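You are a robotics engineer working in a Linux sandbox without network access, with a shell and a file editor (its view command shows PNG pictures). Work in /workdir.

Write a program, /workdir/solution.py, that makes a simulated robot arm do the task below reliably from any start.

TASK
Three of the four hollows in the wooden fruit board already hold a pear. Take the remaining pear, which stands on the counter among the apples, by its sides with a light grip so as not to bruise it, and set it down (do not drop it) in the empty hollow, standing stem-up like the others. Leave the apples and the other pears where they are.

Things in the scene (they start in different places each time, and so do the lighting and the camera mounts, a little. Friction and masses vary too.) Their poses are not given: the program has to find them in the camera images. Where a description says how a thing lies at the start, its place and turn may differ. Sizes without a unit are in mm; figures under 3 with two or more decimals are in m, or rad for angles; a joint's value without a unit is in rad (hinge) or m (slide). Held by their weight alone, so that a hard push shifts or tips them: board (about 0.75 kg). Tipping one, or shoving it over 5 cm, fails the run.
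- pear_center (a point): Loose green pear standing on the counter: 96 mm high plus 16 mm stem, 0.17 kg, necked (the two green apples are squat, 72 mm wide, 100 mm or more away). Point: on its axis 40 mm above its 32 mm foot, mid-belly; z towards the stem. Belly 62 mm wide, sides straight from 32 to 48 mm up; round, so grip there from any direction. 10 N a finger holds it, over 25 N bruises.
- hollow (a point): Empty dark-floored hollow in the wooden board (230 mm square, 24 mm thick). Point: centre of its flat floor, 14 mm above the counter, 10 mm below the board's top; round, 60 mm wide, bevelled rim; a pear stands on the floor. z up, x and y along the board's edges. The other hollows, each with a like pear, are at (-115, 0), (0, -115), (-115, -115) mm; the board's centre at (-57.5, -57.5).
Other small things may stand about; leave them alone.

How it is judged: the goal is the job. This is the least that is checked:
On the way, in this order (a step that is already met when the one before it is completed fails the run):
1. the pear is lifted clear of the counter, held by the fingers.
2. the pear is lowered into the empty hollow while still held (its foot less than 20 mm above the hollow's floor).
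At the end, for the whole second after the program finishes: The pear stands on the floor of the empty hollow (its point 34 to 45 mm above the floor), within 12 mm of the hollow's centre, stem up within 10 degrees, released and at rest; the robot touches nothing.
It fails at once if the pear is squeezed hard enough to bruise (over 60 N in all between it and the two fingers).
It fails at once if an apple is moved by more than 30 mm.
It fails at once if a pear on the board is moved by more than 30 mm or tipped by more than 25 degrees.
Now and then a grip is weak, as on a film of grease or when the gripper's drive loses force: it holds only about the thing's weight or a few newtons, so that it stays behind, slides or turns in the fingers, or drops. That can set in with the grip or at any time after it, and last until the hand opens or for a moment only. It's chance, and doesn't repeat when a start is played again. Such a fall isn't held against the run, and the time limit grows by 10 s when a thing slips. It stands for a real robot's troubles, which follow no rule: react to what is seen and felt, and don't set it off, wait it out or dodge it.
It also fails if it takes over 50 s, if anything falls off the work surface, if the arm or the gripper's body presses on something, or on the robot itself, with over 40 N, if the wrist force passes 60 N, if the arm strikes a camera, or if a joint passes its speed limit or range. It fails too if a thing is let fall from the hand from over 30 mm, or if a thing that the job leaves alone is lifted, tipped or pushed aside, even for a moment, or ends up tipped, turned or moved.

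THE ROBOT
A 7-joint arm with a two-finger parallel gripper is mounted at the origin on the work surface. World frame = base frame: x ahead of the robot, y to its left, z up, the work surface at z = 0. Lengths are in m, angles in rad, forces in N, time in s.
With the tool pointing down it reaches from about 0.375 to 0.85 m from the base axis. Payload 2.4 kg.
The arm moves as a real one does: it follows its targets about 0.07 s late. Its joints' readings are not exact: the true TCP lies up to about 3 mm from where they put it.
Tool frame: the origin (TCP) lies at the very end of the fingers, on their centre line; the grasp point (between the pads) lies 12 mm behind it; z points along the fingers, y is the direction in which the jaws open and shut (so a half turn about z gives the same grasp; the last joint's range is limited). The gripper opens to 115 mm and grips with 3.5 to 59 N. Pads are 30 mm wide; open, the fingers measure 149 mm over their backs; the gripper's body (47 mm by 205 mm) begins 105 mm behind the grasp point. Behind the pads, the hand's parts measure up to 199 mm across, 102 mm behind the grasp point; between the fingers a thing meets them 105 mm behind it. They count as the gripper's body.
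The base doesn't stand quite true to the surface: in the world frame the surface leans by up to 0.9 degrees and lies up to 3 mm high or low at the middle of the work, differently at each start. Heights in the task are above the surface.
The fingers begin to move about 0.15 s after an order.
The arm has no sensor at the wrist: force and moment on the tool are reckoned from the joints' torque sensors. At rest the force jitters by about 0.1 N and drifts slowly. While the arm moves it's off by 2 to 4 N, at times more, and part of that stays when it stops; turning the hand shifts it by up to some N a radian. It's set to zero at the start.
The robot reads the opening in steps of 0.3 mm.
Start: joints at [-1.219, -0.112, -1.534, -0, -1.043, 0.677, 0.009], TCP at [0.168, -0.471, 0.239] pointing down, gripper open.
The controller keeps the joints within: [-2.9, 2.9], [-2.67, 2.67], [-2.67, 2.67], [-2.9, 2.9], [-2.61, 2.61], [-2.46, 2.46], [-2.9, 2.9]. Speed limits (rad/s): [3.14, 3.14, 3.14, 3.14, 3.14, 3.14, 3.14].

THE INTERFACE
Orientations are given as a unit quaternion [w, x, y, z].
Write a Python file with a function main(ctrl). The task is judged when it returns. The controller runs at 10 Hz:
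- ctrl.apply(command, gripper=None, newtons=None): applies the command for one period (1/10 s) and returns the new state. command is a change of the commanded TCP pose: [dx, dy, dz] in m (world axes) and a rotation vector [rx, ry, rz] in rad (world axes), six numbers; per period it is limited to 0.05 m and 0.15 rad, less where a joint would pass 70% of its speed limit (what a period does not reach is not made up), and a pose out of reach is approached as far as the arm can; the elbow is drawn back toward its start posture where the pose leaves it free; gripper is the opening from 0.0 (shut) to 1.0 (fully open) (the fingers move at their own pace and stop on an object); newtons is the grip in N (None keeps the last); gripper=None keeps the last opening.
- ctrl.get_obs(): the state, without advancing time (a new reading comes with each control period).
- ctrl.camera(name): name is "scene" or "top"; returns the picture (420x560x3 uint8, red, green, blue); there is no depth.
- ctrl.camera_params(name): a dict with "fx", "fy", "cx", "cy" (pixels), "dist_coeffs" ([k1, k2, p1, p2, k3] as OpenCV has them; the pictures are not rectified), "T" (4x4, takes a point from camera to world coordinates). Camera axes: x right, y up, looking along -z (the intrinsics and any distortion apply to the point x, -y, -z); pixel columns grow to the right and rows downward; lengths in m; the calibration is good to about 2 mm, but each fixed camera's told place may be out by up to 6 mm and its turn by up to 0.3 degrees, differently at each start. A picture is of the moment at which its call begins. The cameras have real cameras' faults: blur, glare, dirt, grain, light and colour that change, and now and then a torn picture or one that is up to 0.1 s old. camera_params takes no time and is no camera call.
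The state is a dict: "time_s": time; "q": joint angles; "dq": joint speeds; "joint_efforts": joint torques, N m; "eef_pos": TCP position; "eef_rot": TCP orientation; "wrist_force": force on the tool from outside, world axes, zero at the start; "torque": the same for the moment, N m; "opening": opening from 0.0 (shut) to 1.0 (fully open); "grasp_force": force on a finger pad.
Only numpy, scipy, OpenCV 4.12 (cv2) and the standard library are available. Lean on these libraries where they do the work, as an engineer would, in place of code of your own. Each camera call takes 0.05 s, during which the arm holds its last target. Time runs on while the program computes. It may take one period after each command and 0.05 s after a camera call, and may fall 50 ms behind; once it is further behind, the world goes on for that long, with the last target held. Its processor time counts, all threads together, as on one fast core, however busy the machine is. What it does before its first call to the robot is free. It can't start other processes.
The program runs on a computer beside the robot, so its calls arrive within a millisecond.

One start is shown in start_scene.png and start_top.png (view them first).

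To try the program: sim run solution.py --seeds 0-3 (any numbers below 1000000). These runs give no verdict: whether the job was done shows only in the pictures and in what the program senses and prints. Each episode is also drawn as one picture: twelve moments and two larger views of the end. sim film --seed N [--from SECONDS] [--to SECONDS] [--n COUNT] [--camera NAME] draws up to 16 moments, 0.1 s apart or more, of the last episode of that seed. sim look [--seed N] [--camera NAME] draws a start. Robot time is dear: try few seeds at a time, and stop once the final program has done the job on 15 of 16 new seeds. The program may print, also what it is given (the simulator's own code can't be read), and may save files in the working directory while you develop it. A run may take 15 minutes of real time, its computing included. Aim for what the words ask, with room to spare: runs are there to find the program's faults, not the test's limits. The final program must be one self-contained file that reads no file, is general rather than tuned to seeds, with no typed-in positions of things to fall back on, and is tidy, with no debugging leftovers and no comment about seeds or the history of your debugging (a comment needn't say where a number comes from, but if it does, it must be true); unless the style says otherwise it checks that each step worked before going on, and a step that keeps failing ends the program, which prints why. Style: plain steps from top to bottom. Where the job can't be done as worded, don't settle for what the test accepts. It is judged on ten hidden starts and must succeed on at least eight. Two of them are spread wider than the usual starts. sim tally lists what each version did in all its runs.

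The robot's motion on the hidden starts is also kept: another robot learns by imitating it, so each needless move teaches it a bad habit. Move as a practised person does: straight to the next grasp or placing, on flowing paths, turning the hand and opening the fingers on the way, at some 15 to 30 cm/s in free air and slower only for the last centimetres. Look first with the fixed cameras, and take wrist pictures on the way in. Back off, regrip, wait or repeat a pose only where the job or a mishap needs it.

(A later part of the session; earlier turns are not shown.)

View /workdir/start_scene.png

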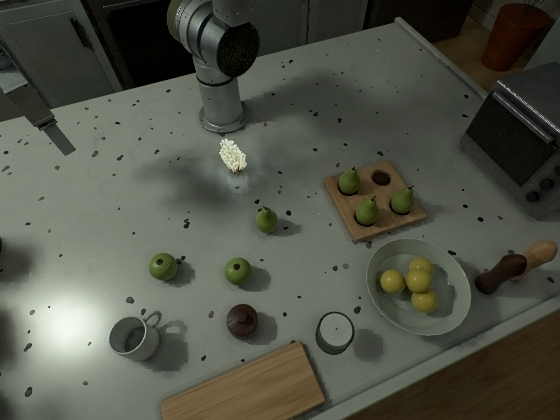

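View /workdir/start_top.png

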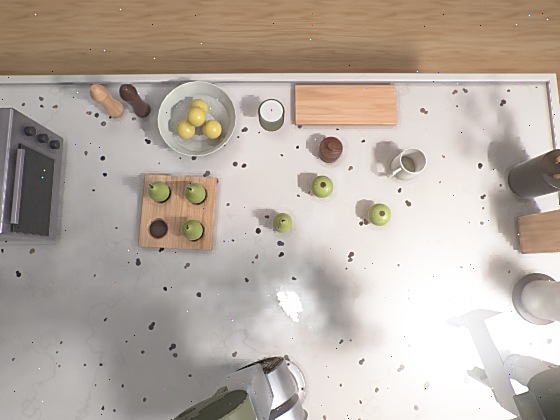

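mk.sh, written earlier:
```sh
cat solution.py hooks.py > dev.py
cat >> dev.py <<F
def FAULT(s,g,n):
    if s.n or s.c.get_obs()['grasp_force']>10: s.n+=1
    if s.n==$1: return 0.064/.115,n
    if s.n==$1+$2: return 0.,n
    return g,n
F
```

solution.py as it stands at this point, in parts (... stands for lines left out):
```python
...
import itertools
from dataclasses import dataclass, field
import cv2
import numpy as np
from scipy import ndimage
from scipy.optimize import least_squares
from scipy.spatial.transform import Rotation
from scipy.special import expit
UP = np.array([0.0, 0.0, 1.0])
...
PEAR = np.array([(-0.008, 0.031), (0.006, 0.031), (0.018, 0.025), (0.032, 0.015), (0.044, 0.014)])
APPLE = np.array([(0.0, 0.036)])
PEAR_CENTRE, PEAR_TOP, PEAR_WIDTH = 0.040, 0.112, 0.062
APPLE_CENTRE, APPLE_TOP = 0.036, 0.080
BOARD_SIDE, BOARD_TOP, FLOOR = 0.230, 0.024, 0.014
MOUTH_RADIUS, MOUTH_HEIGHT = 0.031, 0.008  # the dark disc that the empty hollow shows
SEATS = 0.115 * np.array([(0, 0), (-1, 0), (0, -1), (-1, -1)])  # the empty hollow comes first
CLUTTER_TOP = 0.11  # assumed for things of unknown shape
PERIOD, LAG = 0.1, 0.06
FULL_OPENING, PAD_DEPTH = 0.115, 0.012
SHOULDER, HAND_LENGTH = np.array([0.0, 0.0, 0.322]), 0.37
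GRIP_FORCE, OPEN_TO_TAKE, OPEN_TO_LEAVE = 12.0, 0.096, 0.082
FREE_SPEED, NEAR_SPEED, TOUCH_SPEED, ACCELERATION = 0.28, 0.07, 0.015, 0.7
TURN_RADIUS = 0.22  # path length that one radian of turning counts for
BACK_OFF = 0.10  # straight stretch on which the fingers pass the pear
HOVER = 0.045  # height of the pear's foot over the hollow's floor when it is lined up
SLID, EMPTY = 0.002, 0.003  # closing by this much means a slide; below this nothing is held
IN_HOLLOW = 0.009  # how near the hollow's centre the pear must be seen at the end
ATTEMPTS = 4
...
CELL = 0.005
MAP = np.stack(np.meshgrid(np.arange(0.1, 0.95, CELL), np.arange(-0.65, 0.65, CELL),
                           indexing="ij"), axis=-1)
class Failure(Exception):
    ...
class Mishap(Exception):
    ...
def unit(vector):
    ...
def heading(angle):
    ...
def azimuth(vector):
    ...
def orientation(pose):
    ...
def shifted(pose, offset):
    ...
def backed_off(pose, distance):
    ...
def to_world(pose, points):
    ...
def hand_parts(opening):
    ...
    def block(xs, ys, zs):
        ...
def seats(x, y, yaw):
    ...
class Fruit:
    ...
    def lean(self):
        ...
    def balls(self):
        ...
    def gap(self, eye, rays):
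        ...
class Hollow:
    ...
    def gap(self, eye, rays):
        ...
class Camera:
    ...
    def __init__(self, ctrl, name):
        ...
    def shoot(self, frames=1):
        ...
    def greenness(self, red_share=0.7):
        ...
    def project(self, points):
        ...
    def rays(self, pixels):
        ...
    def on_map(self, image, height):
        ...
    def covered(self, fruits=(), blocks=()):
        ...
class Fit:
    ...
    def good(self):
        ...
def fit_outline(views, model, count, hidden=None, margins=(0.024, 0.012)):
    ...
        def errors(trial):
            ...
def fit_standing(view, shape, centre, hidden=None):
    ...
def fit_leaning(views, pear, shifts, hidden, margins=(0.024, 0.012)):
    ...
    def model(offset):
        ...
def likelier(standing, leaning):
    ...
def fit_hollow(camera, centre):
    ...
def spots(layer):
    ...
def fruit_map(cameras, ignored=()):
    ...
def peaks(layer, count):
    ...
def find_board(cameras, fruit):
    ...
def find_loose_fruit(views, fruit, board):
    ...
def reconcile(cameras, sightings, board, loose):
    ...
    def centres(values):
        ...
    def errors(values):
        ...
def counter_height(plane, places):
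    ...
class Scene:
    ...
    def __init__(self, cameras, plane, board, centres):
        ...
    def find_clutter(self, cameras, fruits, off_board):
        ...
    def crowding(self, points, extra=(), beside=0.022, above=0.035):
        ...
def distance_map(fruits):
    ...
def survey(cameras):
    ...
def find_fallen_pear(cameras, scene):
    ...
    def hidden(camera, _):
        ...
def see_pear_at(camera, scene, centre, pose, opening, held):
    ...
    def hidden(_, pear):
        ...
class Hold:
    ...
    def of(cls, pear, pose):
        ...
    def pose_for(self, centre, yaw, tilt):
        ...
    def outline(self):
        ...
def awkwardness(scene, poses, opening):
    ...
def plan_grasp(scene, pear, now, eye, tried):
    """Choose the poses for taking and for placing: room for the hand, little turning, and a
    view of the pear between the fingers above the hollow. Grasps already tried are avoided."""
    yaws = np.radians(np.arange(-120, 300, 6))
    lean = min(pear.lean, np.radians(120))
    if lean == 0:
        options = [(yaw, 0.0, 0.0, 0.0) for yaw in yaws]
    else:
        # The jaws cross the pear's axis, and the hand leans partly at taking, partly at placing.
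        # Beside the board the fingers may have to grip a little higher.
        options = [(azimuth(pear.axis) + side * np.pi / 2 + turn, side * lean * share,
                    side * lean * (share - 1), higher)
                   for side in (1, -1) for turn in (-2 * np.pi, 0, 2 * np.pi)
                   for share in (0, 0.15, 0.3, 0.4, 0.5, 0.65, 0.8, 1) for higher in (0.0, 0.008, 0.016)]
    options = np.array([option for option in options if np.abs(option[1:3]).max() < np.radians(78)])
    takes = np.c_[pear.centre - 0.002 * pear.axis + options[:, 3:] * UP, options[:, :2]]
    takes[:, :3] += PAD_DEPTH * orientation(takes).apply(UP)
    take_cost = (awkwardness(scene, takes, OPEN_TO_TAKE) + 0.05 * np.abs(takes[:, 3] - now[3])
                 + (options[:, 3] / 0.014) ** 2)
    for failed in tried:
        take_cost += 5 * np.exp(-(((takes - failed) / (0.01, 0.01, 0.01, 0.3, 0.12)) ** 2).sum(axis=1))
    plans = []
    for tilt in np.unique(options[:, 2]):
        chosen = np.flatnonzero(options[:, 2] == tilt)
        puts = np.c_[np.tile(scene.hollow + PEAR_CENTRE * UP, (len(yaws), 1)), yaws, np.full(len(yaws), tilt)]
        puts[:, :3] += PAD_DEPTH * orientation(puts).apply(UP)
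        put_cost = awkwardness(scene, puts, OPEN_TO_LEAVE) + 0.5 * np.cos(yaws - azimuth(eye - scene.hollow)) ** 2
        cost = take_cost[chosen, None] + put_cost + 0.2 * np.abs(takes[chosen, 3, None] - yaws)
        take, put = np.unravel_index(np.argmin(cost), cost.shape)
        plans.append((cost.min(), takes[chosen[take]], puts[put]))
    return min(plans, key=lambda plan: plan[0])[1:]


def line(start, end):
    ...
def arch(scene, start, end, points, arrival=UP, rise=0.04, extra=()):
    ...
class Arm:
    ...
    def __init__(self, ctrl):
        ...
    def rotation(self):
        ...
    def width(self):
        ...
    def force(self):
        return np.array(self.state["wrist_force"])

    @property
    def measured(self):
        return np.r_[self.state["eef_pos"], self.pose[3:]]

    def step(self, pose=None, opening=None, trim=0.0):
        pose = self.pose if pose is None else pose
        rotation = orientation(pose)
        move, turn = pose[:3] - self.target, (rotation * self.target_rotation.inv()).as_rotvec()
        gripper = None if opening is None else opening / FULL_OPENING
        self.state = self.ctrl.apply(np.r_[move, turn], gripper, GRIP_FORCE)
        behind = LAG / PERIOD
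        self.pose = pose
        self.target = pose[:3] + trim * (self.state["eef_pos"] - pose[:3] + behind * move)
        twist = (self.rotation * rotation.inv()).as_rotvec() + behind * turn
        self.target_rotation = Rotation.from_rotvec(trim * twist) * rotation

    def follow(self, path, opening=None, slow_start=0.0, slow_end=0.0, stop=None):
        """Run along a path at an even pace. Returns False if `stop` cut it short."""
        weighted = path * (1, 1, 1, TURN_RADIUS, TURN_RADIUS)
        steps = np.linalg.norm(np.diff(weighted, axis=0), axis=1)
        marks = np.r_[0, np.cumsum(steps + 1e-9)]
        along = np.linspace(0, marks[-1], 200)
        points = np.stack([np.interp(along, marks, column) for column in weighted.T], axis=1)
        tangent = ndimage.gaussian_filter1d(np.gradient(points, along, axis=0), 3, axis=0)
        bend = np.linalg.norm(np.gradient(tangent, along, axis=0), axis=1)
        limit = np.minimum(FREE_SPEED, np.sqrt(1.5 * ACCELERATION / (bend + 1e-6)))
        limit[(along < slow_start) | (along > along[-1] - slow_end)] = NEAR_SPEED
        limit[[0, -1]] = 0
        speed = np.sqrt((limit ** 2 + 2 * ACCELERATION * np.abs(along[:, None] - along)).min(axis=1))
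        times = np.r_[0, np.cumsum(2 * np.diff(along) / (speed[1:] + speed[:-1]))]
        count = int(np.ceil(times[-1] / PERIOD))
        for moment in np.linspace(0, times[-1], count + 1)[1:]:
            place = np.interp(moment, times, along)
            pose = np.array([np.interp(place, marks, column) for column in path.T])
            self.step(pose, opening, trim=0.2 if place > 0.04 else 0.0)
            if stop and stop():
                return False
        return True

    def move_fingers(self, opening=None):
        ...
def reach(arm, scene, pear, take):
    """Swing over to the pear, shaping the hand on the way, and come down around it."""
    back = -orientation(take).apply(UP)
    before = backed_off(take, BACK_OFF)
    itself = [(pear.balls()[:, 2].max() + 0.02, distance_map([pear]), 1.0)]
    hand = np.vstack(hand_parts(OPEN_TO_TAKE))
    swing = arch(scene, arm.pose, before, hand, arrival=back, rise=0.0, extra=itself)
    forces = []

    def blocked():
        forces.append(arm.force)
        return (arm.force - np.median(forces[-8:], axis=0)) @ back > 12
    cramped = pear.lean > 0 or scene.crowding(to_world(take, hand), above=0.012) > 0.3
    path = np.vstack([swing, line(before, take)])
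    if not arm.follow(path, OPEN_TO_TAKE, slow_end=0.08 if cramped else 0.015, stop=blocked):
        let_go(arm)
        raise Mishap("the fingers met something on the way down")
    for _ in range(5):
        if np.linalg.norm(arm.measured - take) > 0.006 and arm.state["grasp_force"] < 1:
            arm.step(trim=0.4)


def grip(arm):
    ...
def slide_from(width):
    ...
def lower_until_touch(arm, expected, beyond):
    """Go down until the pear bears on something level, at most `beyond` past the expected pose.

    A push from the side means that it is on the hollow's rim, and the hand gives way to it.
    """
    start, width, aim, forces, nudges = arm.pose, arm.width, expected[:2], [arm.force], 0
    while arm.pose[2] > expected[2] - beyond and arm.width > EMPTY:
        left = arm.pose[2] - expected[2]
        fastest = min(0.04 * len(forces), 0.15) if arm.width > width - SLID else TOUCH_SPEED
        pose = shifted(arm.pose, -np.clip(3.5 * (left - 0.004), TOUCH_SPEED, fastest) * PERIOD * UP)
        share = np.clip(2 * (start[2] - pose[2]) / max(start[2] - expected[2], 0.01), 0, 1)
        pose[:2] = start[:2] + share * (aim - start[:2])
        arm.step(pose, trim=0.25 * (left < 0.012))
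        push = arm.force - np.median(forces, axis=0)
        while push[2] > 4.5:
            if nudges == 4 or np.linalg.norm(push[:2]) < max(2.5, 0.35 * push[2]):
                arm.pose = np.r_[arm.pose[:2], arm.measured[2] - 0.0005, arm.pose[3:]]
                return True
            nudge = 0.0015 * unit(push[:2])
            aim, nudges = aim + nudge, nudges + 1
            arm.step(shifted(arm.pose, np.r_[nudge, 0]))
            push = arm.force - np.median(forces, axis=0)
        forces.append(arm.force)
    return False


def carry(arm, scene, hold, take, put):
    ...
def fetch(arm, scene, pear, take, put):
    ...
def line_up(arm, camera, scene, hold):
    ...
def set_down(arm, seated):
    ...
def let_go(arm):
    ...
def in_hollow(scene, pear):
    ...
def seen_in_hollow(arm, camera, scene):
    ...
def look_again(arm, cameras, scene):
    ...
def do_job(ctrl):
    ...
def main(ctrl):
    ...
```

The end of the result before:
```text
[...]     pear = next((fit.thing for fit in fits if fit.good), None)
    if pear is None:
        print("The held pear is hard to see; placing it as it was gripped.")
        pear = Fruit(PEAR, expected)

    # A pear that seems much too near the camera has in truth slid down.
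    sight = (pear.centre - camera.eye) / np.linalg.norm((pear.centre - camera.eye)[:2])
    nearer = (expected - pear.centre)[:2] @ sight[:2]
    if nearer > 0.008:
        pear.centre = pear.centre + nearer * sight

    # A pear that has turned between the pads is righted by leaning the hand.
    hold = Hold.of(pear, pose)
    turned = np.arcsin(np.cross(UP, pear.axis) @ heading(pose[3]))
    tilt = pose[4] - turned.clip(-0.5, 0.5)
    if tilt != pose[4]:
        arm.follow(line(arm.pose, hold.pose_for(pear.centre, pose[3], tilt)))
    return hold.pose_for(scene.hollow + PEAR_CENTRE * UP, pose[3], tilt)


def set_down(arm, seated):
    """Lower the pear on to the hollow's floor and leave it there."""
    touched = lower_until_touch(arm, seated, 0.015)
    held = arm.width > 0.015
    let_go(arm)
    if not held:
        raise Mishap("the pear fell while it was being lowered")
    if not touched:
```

```bash
cd /workdir; python3 - <<'E'
s=open('solution.py').read()
def rep(a,b):
    global s
    assert a in s,a
    s=s.replace(a,b)
rep('''        while push[2] > 4.5:
''','''        while push[2] > (4.5 if left < 0.01 else 9.0):  # the reading is rougher at speed
''')
rep('''        put_cost = awkwardness(scene, puts, OPEN_TO_LEAVE) + 0.5 * np.cos(yaws - azimuth(eye - scene.hollow)) ** 2
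''','''        put_cost = awkwardness(scene, puts, OPEN_TO_LEAVE) + 0.5 * blind
''')
rep("    plans = []\n","    plans, blind = [], np.cos(yaws - azimuth(eye - scene.hollow)) ** 2\n")
rep('''    def step(self, pose=None, opening=None, trim=0.0):
''','''    def step(self, pose=None, opening=None, trim=0.0):
        """Command a pose for one period; `trim` is the share of the tracking error to make up."""
''')
open('solution.py','w').write(s)
E
sh mk.sh 7 1; sim run dev.py --seeds 14,23 | grep -v -e printed -e drawn;  sh mk.sh 1 1; sim run dev.py --seeds 15,18 | grep -v -e printed -e drawn
```

```text
seed 14: ran (32.4 s, 1.7 s of it while the program computed)
  peaks (forces smoothed over 0.04 s; joint_speed as a share of its limit): {'wrist_N': 52.85, 'joint_speed': 0.4}
    0.5 plan_grasp [557.9   6.   25.4] [42.  0.] [483.9 352.6  39. ] [42.  0.] axis [0. 0. 1.]
    4.3 grip None w 61.0 err [ 0.8 -1.4 -0.1]
    The pear slid in the fingers.
    Attempt 1: the pear fell from the fingers.
    8.4 find_fallen_pear [712.4 128.   35.4] [21.8 97.  10.4]
    9.0 find_fallen_pear [713.6 128.9  30.3] [22.5 97.4  2.6]
    9.5 find_fallen_pear [713.3 129.   31.3] [22.5 97.3  5.6]
    9.5 plan_grasp [711.7 121.9  28.4] [167.  26.] [490.  361.1  45.2] [144.  -60.7] axis [0.2 1.  0.1]
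    Attempt 2: the fingers met something on the way down.
    17.7 find_fallen_pear [713.1 128.8  32.2] [22.5 97.3  5.6]
    18.2 find_fallen_pear [713.1 128.9  31.8] [22.2 97.4  4.8]
    18.2 plan_grasp [712.1 124.3  20. ] [167.1  13.1] [493.9 346.8  47.8] [ 60.  -74.2] axis [0.2 1.  0. ]
    Attempt 3: the fingers met something on the way down.
    26.1 find_fallen_pear [713.  128.9  31.4] [22.  97.2  8.7]
    26.6 find_fallen_pear [713.  128.8  32.1] [22.9 97.3  2.6]
    26.6 plan_grasp [711.3 121.6  29.3] [-13.3 -26.6] [490.1 361.2  45.4] [-36.  62.] axis [0.2 1.  0. ]
    Attempt 4: the fingers met something on the way down.
    Stopped: no success in 4 attempts.
    log 43
seed 23: ran (13.02 s, 0.23 s of it while the program computed)
  peaks (forces smoothed over 0.04 s; joint_speed as a share of its limit): {'wrist_N': 21.73, 'joint_speed': 0.19}
    0.5 plan_grasp [ 521.6 -106.7   26.6] [54.  0.] [523.  116.6  40.2] [54.  0.] axis [0. 0. 1.]
    3.9 grip None w 61.0 err [ 1.3 -0.9 -0. ]
    The pear slid in the fingers.
    5.5 lower_until_touch True [ -0.   -0.3 -13. ]
    5.5 carry False w 35.0
    7.4 grip None w 60.4 err [ 0.4  0.1 -2. ]
    9.0 carry True w 60.4
    9.2 see_pear_at dev [1.6 1.4 0. ] swell 1.5 mis 0.13 con 0.28 lean 0
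    10.4 lower_until_touch True [-0.6  2.2  0.6]
    11.7 see_pear_at dev [0.3 0.6 0. ] swell 1.9 mis 0.14 con 0.23 lean 0
    Done: the pear stands in the hollow.
    log 42
2 run
seed 15: ran (10.01 s, 0.41 s of it while the program computed)
  peaks (forces smoothed over 0.04 s; joint_speed as a share of its limit): {'wrist_N': 7.62, 'joint_speed': 0.19}
    0.7 plan_grasp [564.2 -39.4  25.3] [48.  0.] [517.1 139.6  41.2] [48.  0.] axis [0. 0. 1.]
    4.4 grip None w 61.0 err [ 0.7 -1.5  0. ]
    5.9 carry True w 60.7
    6.1 see_pear_at dev [ 7.2 -7.   0. ] swell -0.8 mis 0.12 con 0.32 lean 0
    7.4 lower_until_touch True [-0.1  0.1 -2.6]
    8.7 see_pear_at dev [5.6 0.5 0. ] swell -0.8 mis 0.11 con 0.25 lean 0
    Done: the pear stands in the hollow.
    log 44
seed 18: ran (10.1 s, 0.4 s of it while the program computed)
  peaks (forces smoothed over 0.04 s; joint_speed as a share of its limit): {'wrist_N': 8.1, 'joint_speed': 0.18}
    0.7 plan_grasp [ 490.9 -221.6   26. ] [60.  0.] [467.3 103.7  40.4] [60.  0.] axis [0. 0. 1.]
    3.8 grip None w 61.3 err [ 1.  -0.5 -0.1]
    5.8 carry True w 61.3
    6.0 see_pear_at dev [14.1 -1.2  0. ] swell 0.5 mis 0.13 con 0.37 lean 0
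    7.5 lower_until_touch True [ 0.1 -0.2 -6.5]
    8.8 see_pear_at dev [ 4.1 -3.1  0. ] swell -1.4 mis 0.09 con 0.22 lean 0
    Done: the pear stands in the hollow.
    log 45
2 run
```

```bash
cd /workdir; python3 - <<'E'
s=open('solution.py').read()
def rep(a,b):
    global s
    assert a in s,a
    s=s.replace(a,b)
rep("slow_start=0.0, slow_end=0.0, stop=None):","slow_start=0.0, slow_end=0.0, slow=NEAR_SPEED, stop=None):")
rep("along[-1] - slow_end)] = NEAR_SPEED","along[-1] - slow_end)] = slow")
rep('''    cramped = pear.lean > 0 or scene.crowding(to_world(take, hand), above=0.012) > 0.3
    path = np.vstack([swing, line(before, take)])
    if not arm.follow(path, OPEN_TO_TAKE, slow_end=0.08 if cramped else 0.015, stop=blocked):
''','''    cramped = scene.crowding(to_world(take, hand), above=0.012) > 0.3
    if not arm.follow(np.vstack([swing, line(before, take)]), OPEN_TO_TAKE, stop=blocked,
                      slow_end=0.08 if cramped or pear.lean > 0 else 0.015,
                      slow=NEAR_SPEED / 2 if cramped else NEAR_SPEED):
''')
open('solution.py','w').write(s)
E
python3 -m pyflakes solution.py; sim run solution.py --seeds 2000-2015 | tee final.txt | grep -v -e printed -e drawn; python3 - <<'E'
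import re,cv2,numpy as np
T=[]
for s,f in re.findall(r'seed (\d+) drawn, picture: (\S+)',open('/workdir/final.txt').read()):
    im=cv2.imread(f)[775:1035,730:1110].copy(); im=cv2.resize(cv2.convertScaleAbs(im,alpha=1.4),None,fx=1.35,fy=1.35,interpolation=cv2.INTER_CUBIC); cv2.putText(im,s,(5,25),0,.8,(0,255,255),2); T.append(im)
print(len(T))
while len(T)%4: T.append(T[0]*0)
cv2.imwrite('/workdir/pics/z.png',np.vstack([np.hstack(T[i:i+4]) for i in range(0,len(T),4)]))
E
```

View /workdir/pics/z.png

```text
seed 2000: ran (11.17 s, 0.38 s of it while the program computed)
  peaks (forces smoothed over 0.04 s; joint_speed as a share of its limit): {'wrist_N': 8.81, 'joint_speed': 0.18}
    Done: the pear stands in the hollow.
seed 2001: ran (9.88 s, 0.28 s of it while the program computed)
  peaks (forces smoothed over 0.04 s; joint_speed as a share of its limit): {'wrist_N': 9.97, 'joint_speed': 0.2}
    Done: the pear stands in the hollow.
seed 2002: ran (10.01 s, 0.31 s of it while the program computed)
  peaks (forces smoothed over 0.04 s; joint_speed as a share of its limit): {'wrist_N': 8.25, 'joint_speed': 0.19}
    Done: the pear stands in the hollow.
seed 2003: ran (10.12 s, 0.33 s of it while the program computed)
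  peaks (forces smoothed over 0.04 s; joint_speed as a share of its limit): {'wrist_N': 8.25, 'joint_speed': 0.22}
    Done: the pear stands in the hollow.
seed 2004: ran (10.37 s, 0.27 s of it while the program computed)
  peaks (forces smoothed over 0.04 s; joint_speed as a share of its limit): {'wrist_N': 8.76, 'joint_speed': 0.2}
    Done: the pear stands in the hollow.
seed 2005: ran (10.93 s, 0.33 s of it while the program computed)
  peaks (forces smoothed over 0.04 s; joint_speed as a share of its limit): {'wrist_N': 12.43, 'joint_speed': 0.18}
    Done: the pear stands in the hollow.
seed 2006: ran (10.03 s, 0.33 s of it while the program computed)
  peaks (forces smoothed over 0.04 s; joint_speed as a share of its limit): {'wrist_N': 7.9, 'joint_speed': 0.18}
    Done: the pear stands in the hollow.
seed 2007: ran (10.01 s, 0.31 s of it while the program computed)
  peaks (forces smoothed over 0.04 s; joint_speed as a share of its limit): {'wrist_N': 15.17, 'joint_speed': 0.19}
    Done: the pear stands in the hollow.
seed 2008: ran (12.42 s, 0.32 s of it while the program computed)
  peaks (forces smoothed over 0.04 s; joint_speed as a share of its limit): {'wrist_N': 13.14, 'joint_speed': 0.18}
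    The pear slid in the fingers.
    Done: the pear stands in the hollow.
seed 2009: ran (10.27 s, 0.37 s of it while the program computed)
  peaks (forces smoothed over 0.04 s; joint_speed as a share of its limit): {'wrist_N': 9.59, 'joint_speed': 0.19}
    Done: the pear stands in the hollow.
seed 2010: ran (10.22 s, 0.53 s of it while the program computed)
  peaks (forces smoothed over 0.04 s; joint_speed as a share of its limit): {'wrist_N': 7.7, 'joint_speed': 0.21}
    Done: the pear stands in the hollow.
seed 2011: ran (10.16 s, 0.46 s of it while the program computed)
  peaks (forces smoothed over 0.04 s; joint_speed as a share of its limit): {'wrist_N': 11.32, 'joint_speed': 0.2}
    Done: the pear stands in the hollow.
seed 2012: ran (10.13 s, 0.33 s of it while the program computed)
  peaks (forces smoothed over 0.04 s; joint_speed as a share of its limit): {'wrist_N': 12.72, 'joint_speed': 0.17}
    Done: the pear stands in the hollow.
seed 2013: ran (11.35 s, 0.35 s of it while the program computed)
  peaks (forces smoothed over 0.04 s; joint_speed as a share of its limit): {'wrist_N': 13.54, 'joint_speed': 0.22}
    Done: the pear stands in the hollow.
seed 2014: ran (10.08 s, 0.28 s of it while the program computed)
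  peaks (forces smoothed over 0.04 s; joint_speed as a share of its limit): {'wrist_N': 10.78, 'joint_speed': 0.21}
    Done: the pear stands in the hollow.
seed 2015: ran (10.15 s, 0.35 s of it while the program computed)
  peaks (forces smoothed over 0.04 s; joint_speed as a share of its limit): {'wrist_N': 8.49, 'joint_speed': 0.2}
    Done: the pear stands in the hollow.
16 run
16
```

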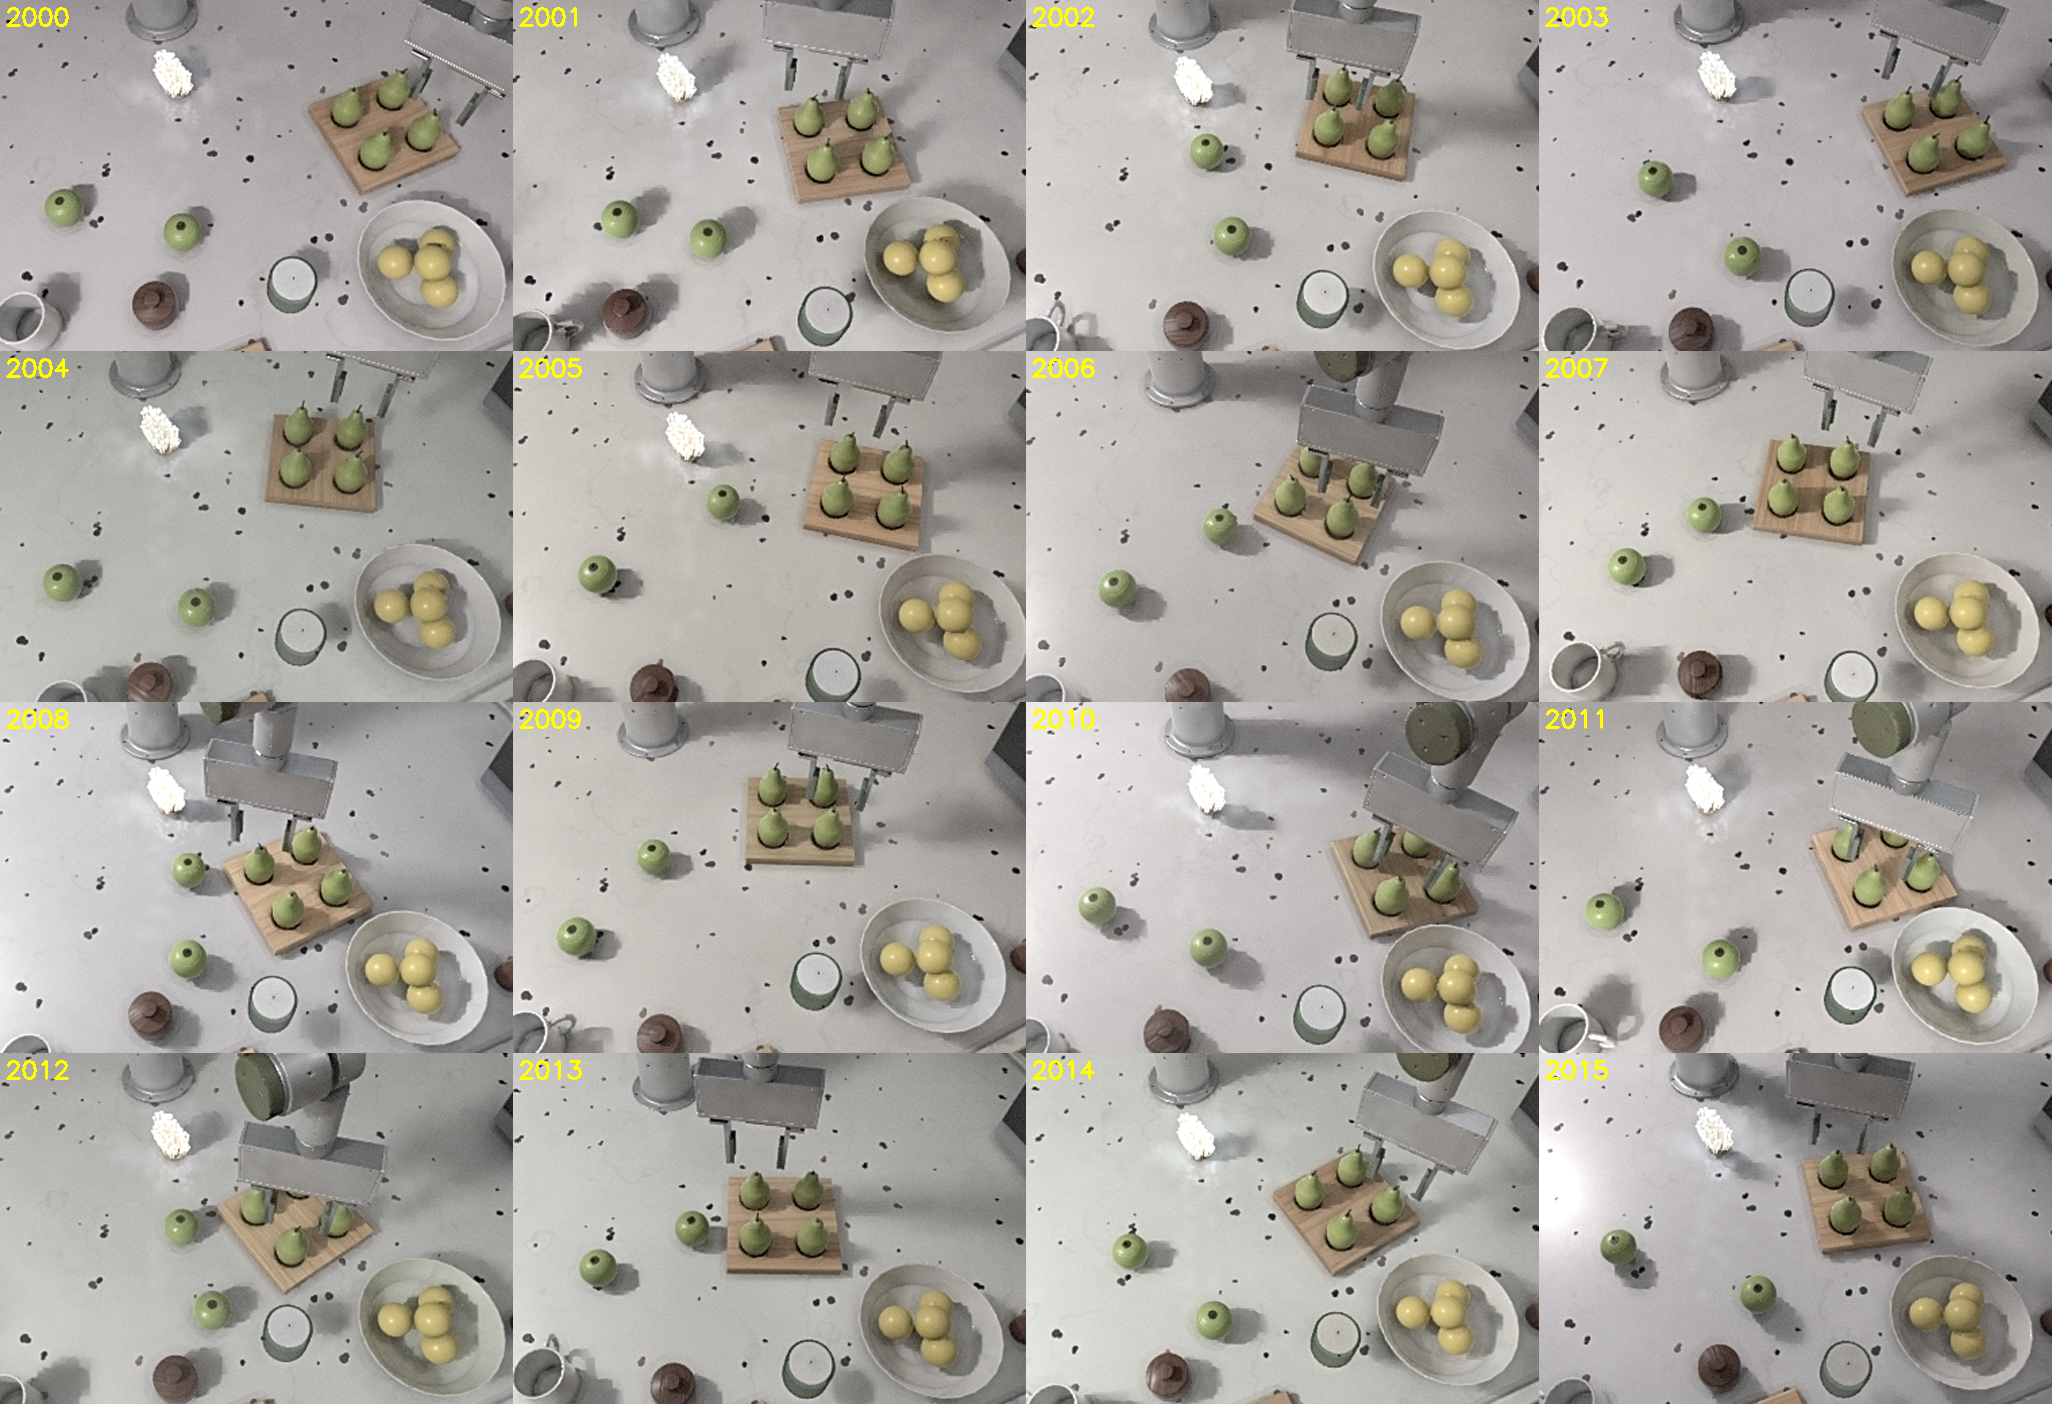

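```bash
cd /workdir; sim tally | tail -25; cp $(sim film --seed 2008 --from 3.6 --to 9.6 --n 16 | sed 's/.*: //') pics/z.png; grep -n -i -e seed -e pickle -e 'open(' solution.py; wc -l solution.py
```

View /workdir/pics/z.png

```text
versions 1-5: 30 runs
version 6, dev.py: 8 runs, on seeds 4-11; peak wrist force 23 N, highest fall 0 mm, largest shift of a thing to be left alone 0 mm
version 7, dev.py: 4 runs, on seeds 2,7,16,19; peak wrist force 6 N, highest fall 94 mm, largest shift of a thing to be left alone 18 mm
version 8, dev.py: 2 runs, on seeds 12-13; peak wrist force 20 N, highest fall 1 mm, largest shift of a thing to be left alone 0 mm
version 9, dev.py: 2 runs, on seeds 14,20; peak wrist force 31 N, highest fall 73 mm, largest shift of a thing to be left alone 19 mm
version 10, dev.py: 1 runs, on seeds 13; peak wrist force 20 N, highest fall 0 mm, largest shift of a thing to be left alone 0 mm
version 11, dev.py: 3 runs, on seeds 14,20-21; peak wrist force 32 N, highest fall 74 mm, largest shift of a thing to be left alone 28 mm
version 12, dev.py: 1 runs, on seeds 14; peak wrist force 54 N, highest fall 66 mm, largest shift of a thing to be left alone 0 mm
version 13, dev.py: 3 runs, on seeds 9,17,22; peak wrist force 12 N, highest fall 122 mm, largest shift of a thing to be left alone 3 mm
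version 14, dev.py: 12 runs, on seeds 100-111; peak wrist force 21 N, highest fall 0 mm, largest shift of a thing to be left alone 0 mm
version 15, dev.py: 2 runs, on seeds 14,23; peak wrist force 53 N, highest fall 66 mm, largest shift of a thing to be left alone 0 mm
version 16, dev.py: 2 runs, on seeds 15,18; peak wrist force 8 N, highest fall 0 mm, largest shift of a thing to be left alone 0 mm
version 17, solution.py as it stands: 16 runs, on seeds 2000-2015; peak wrist force 15 N, highest fall 0 mm, largest shift of a thing to be left alone 0 mm
831 solution.py
```

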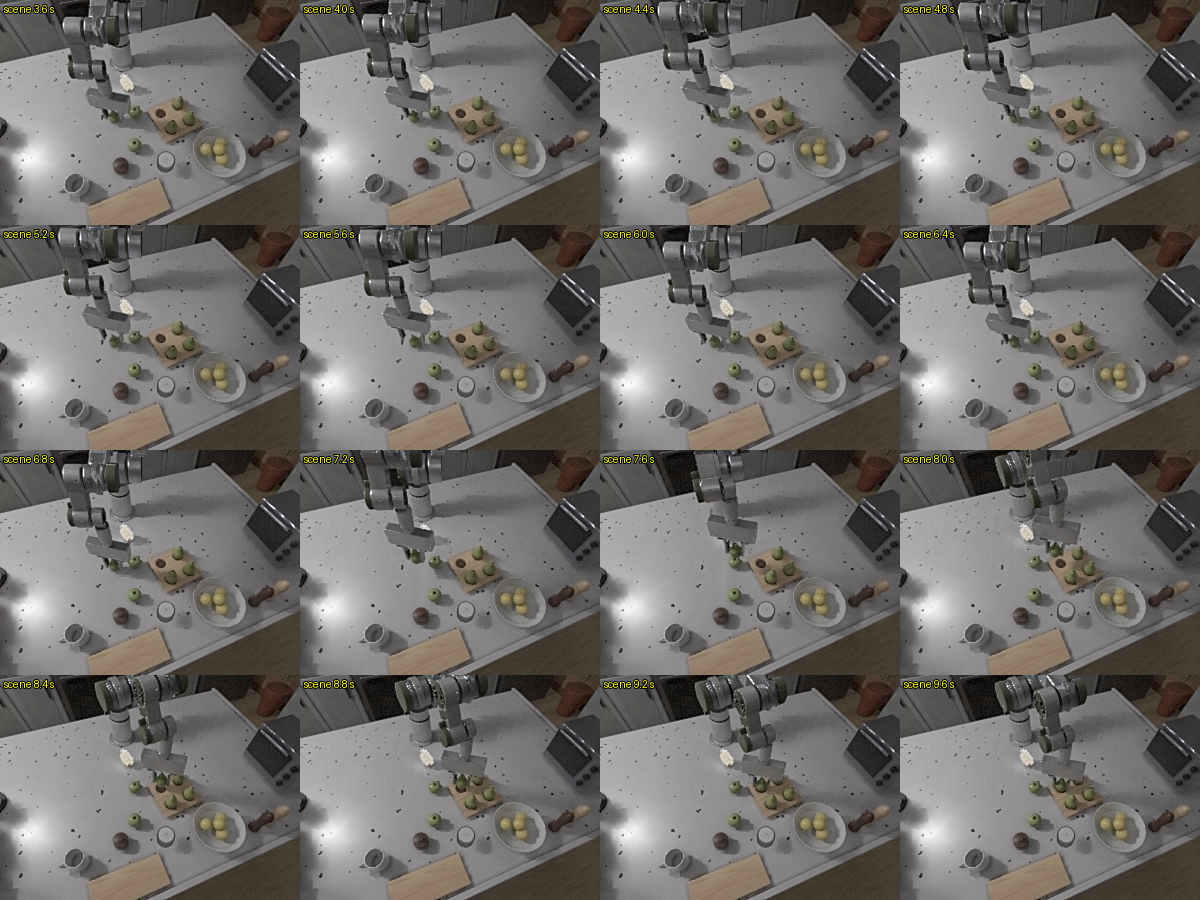

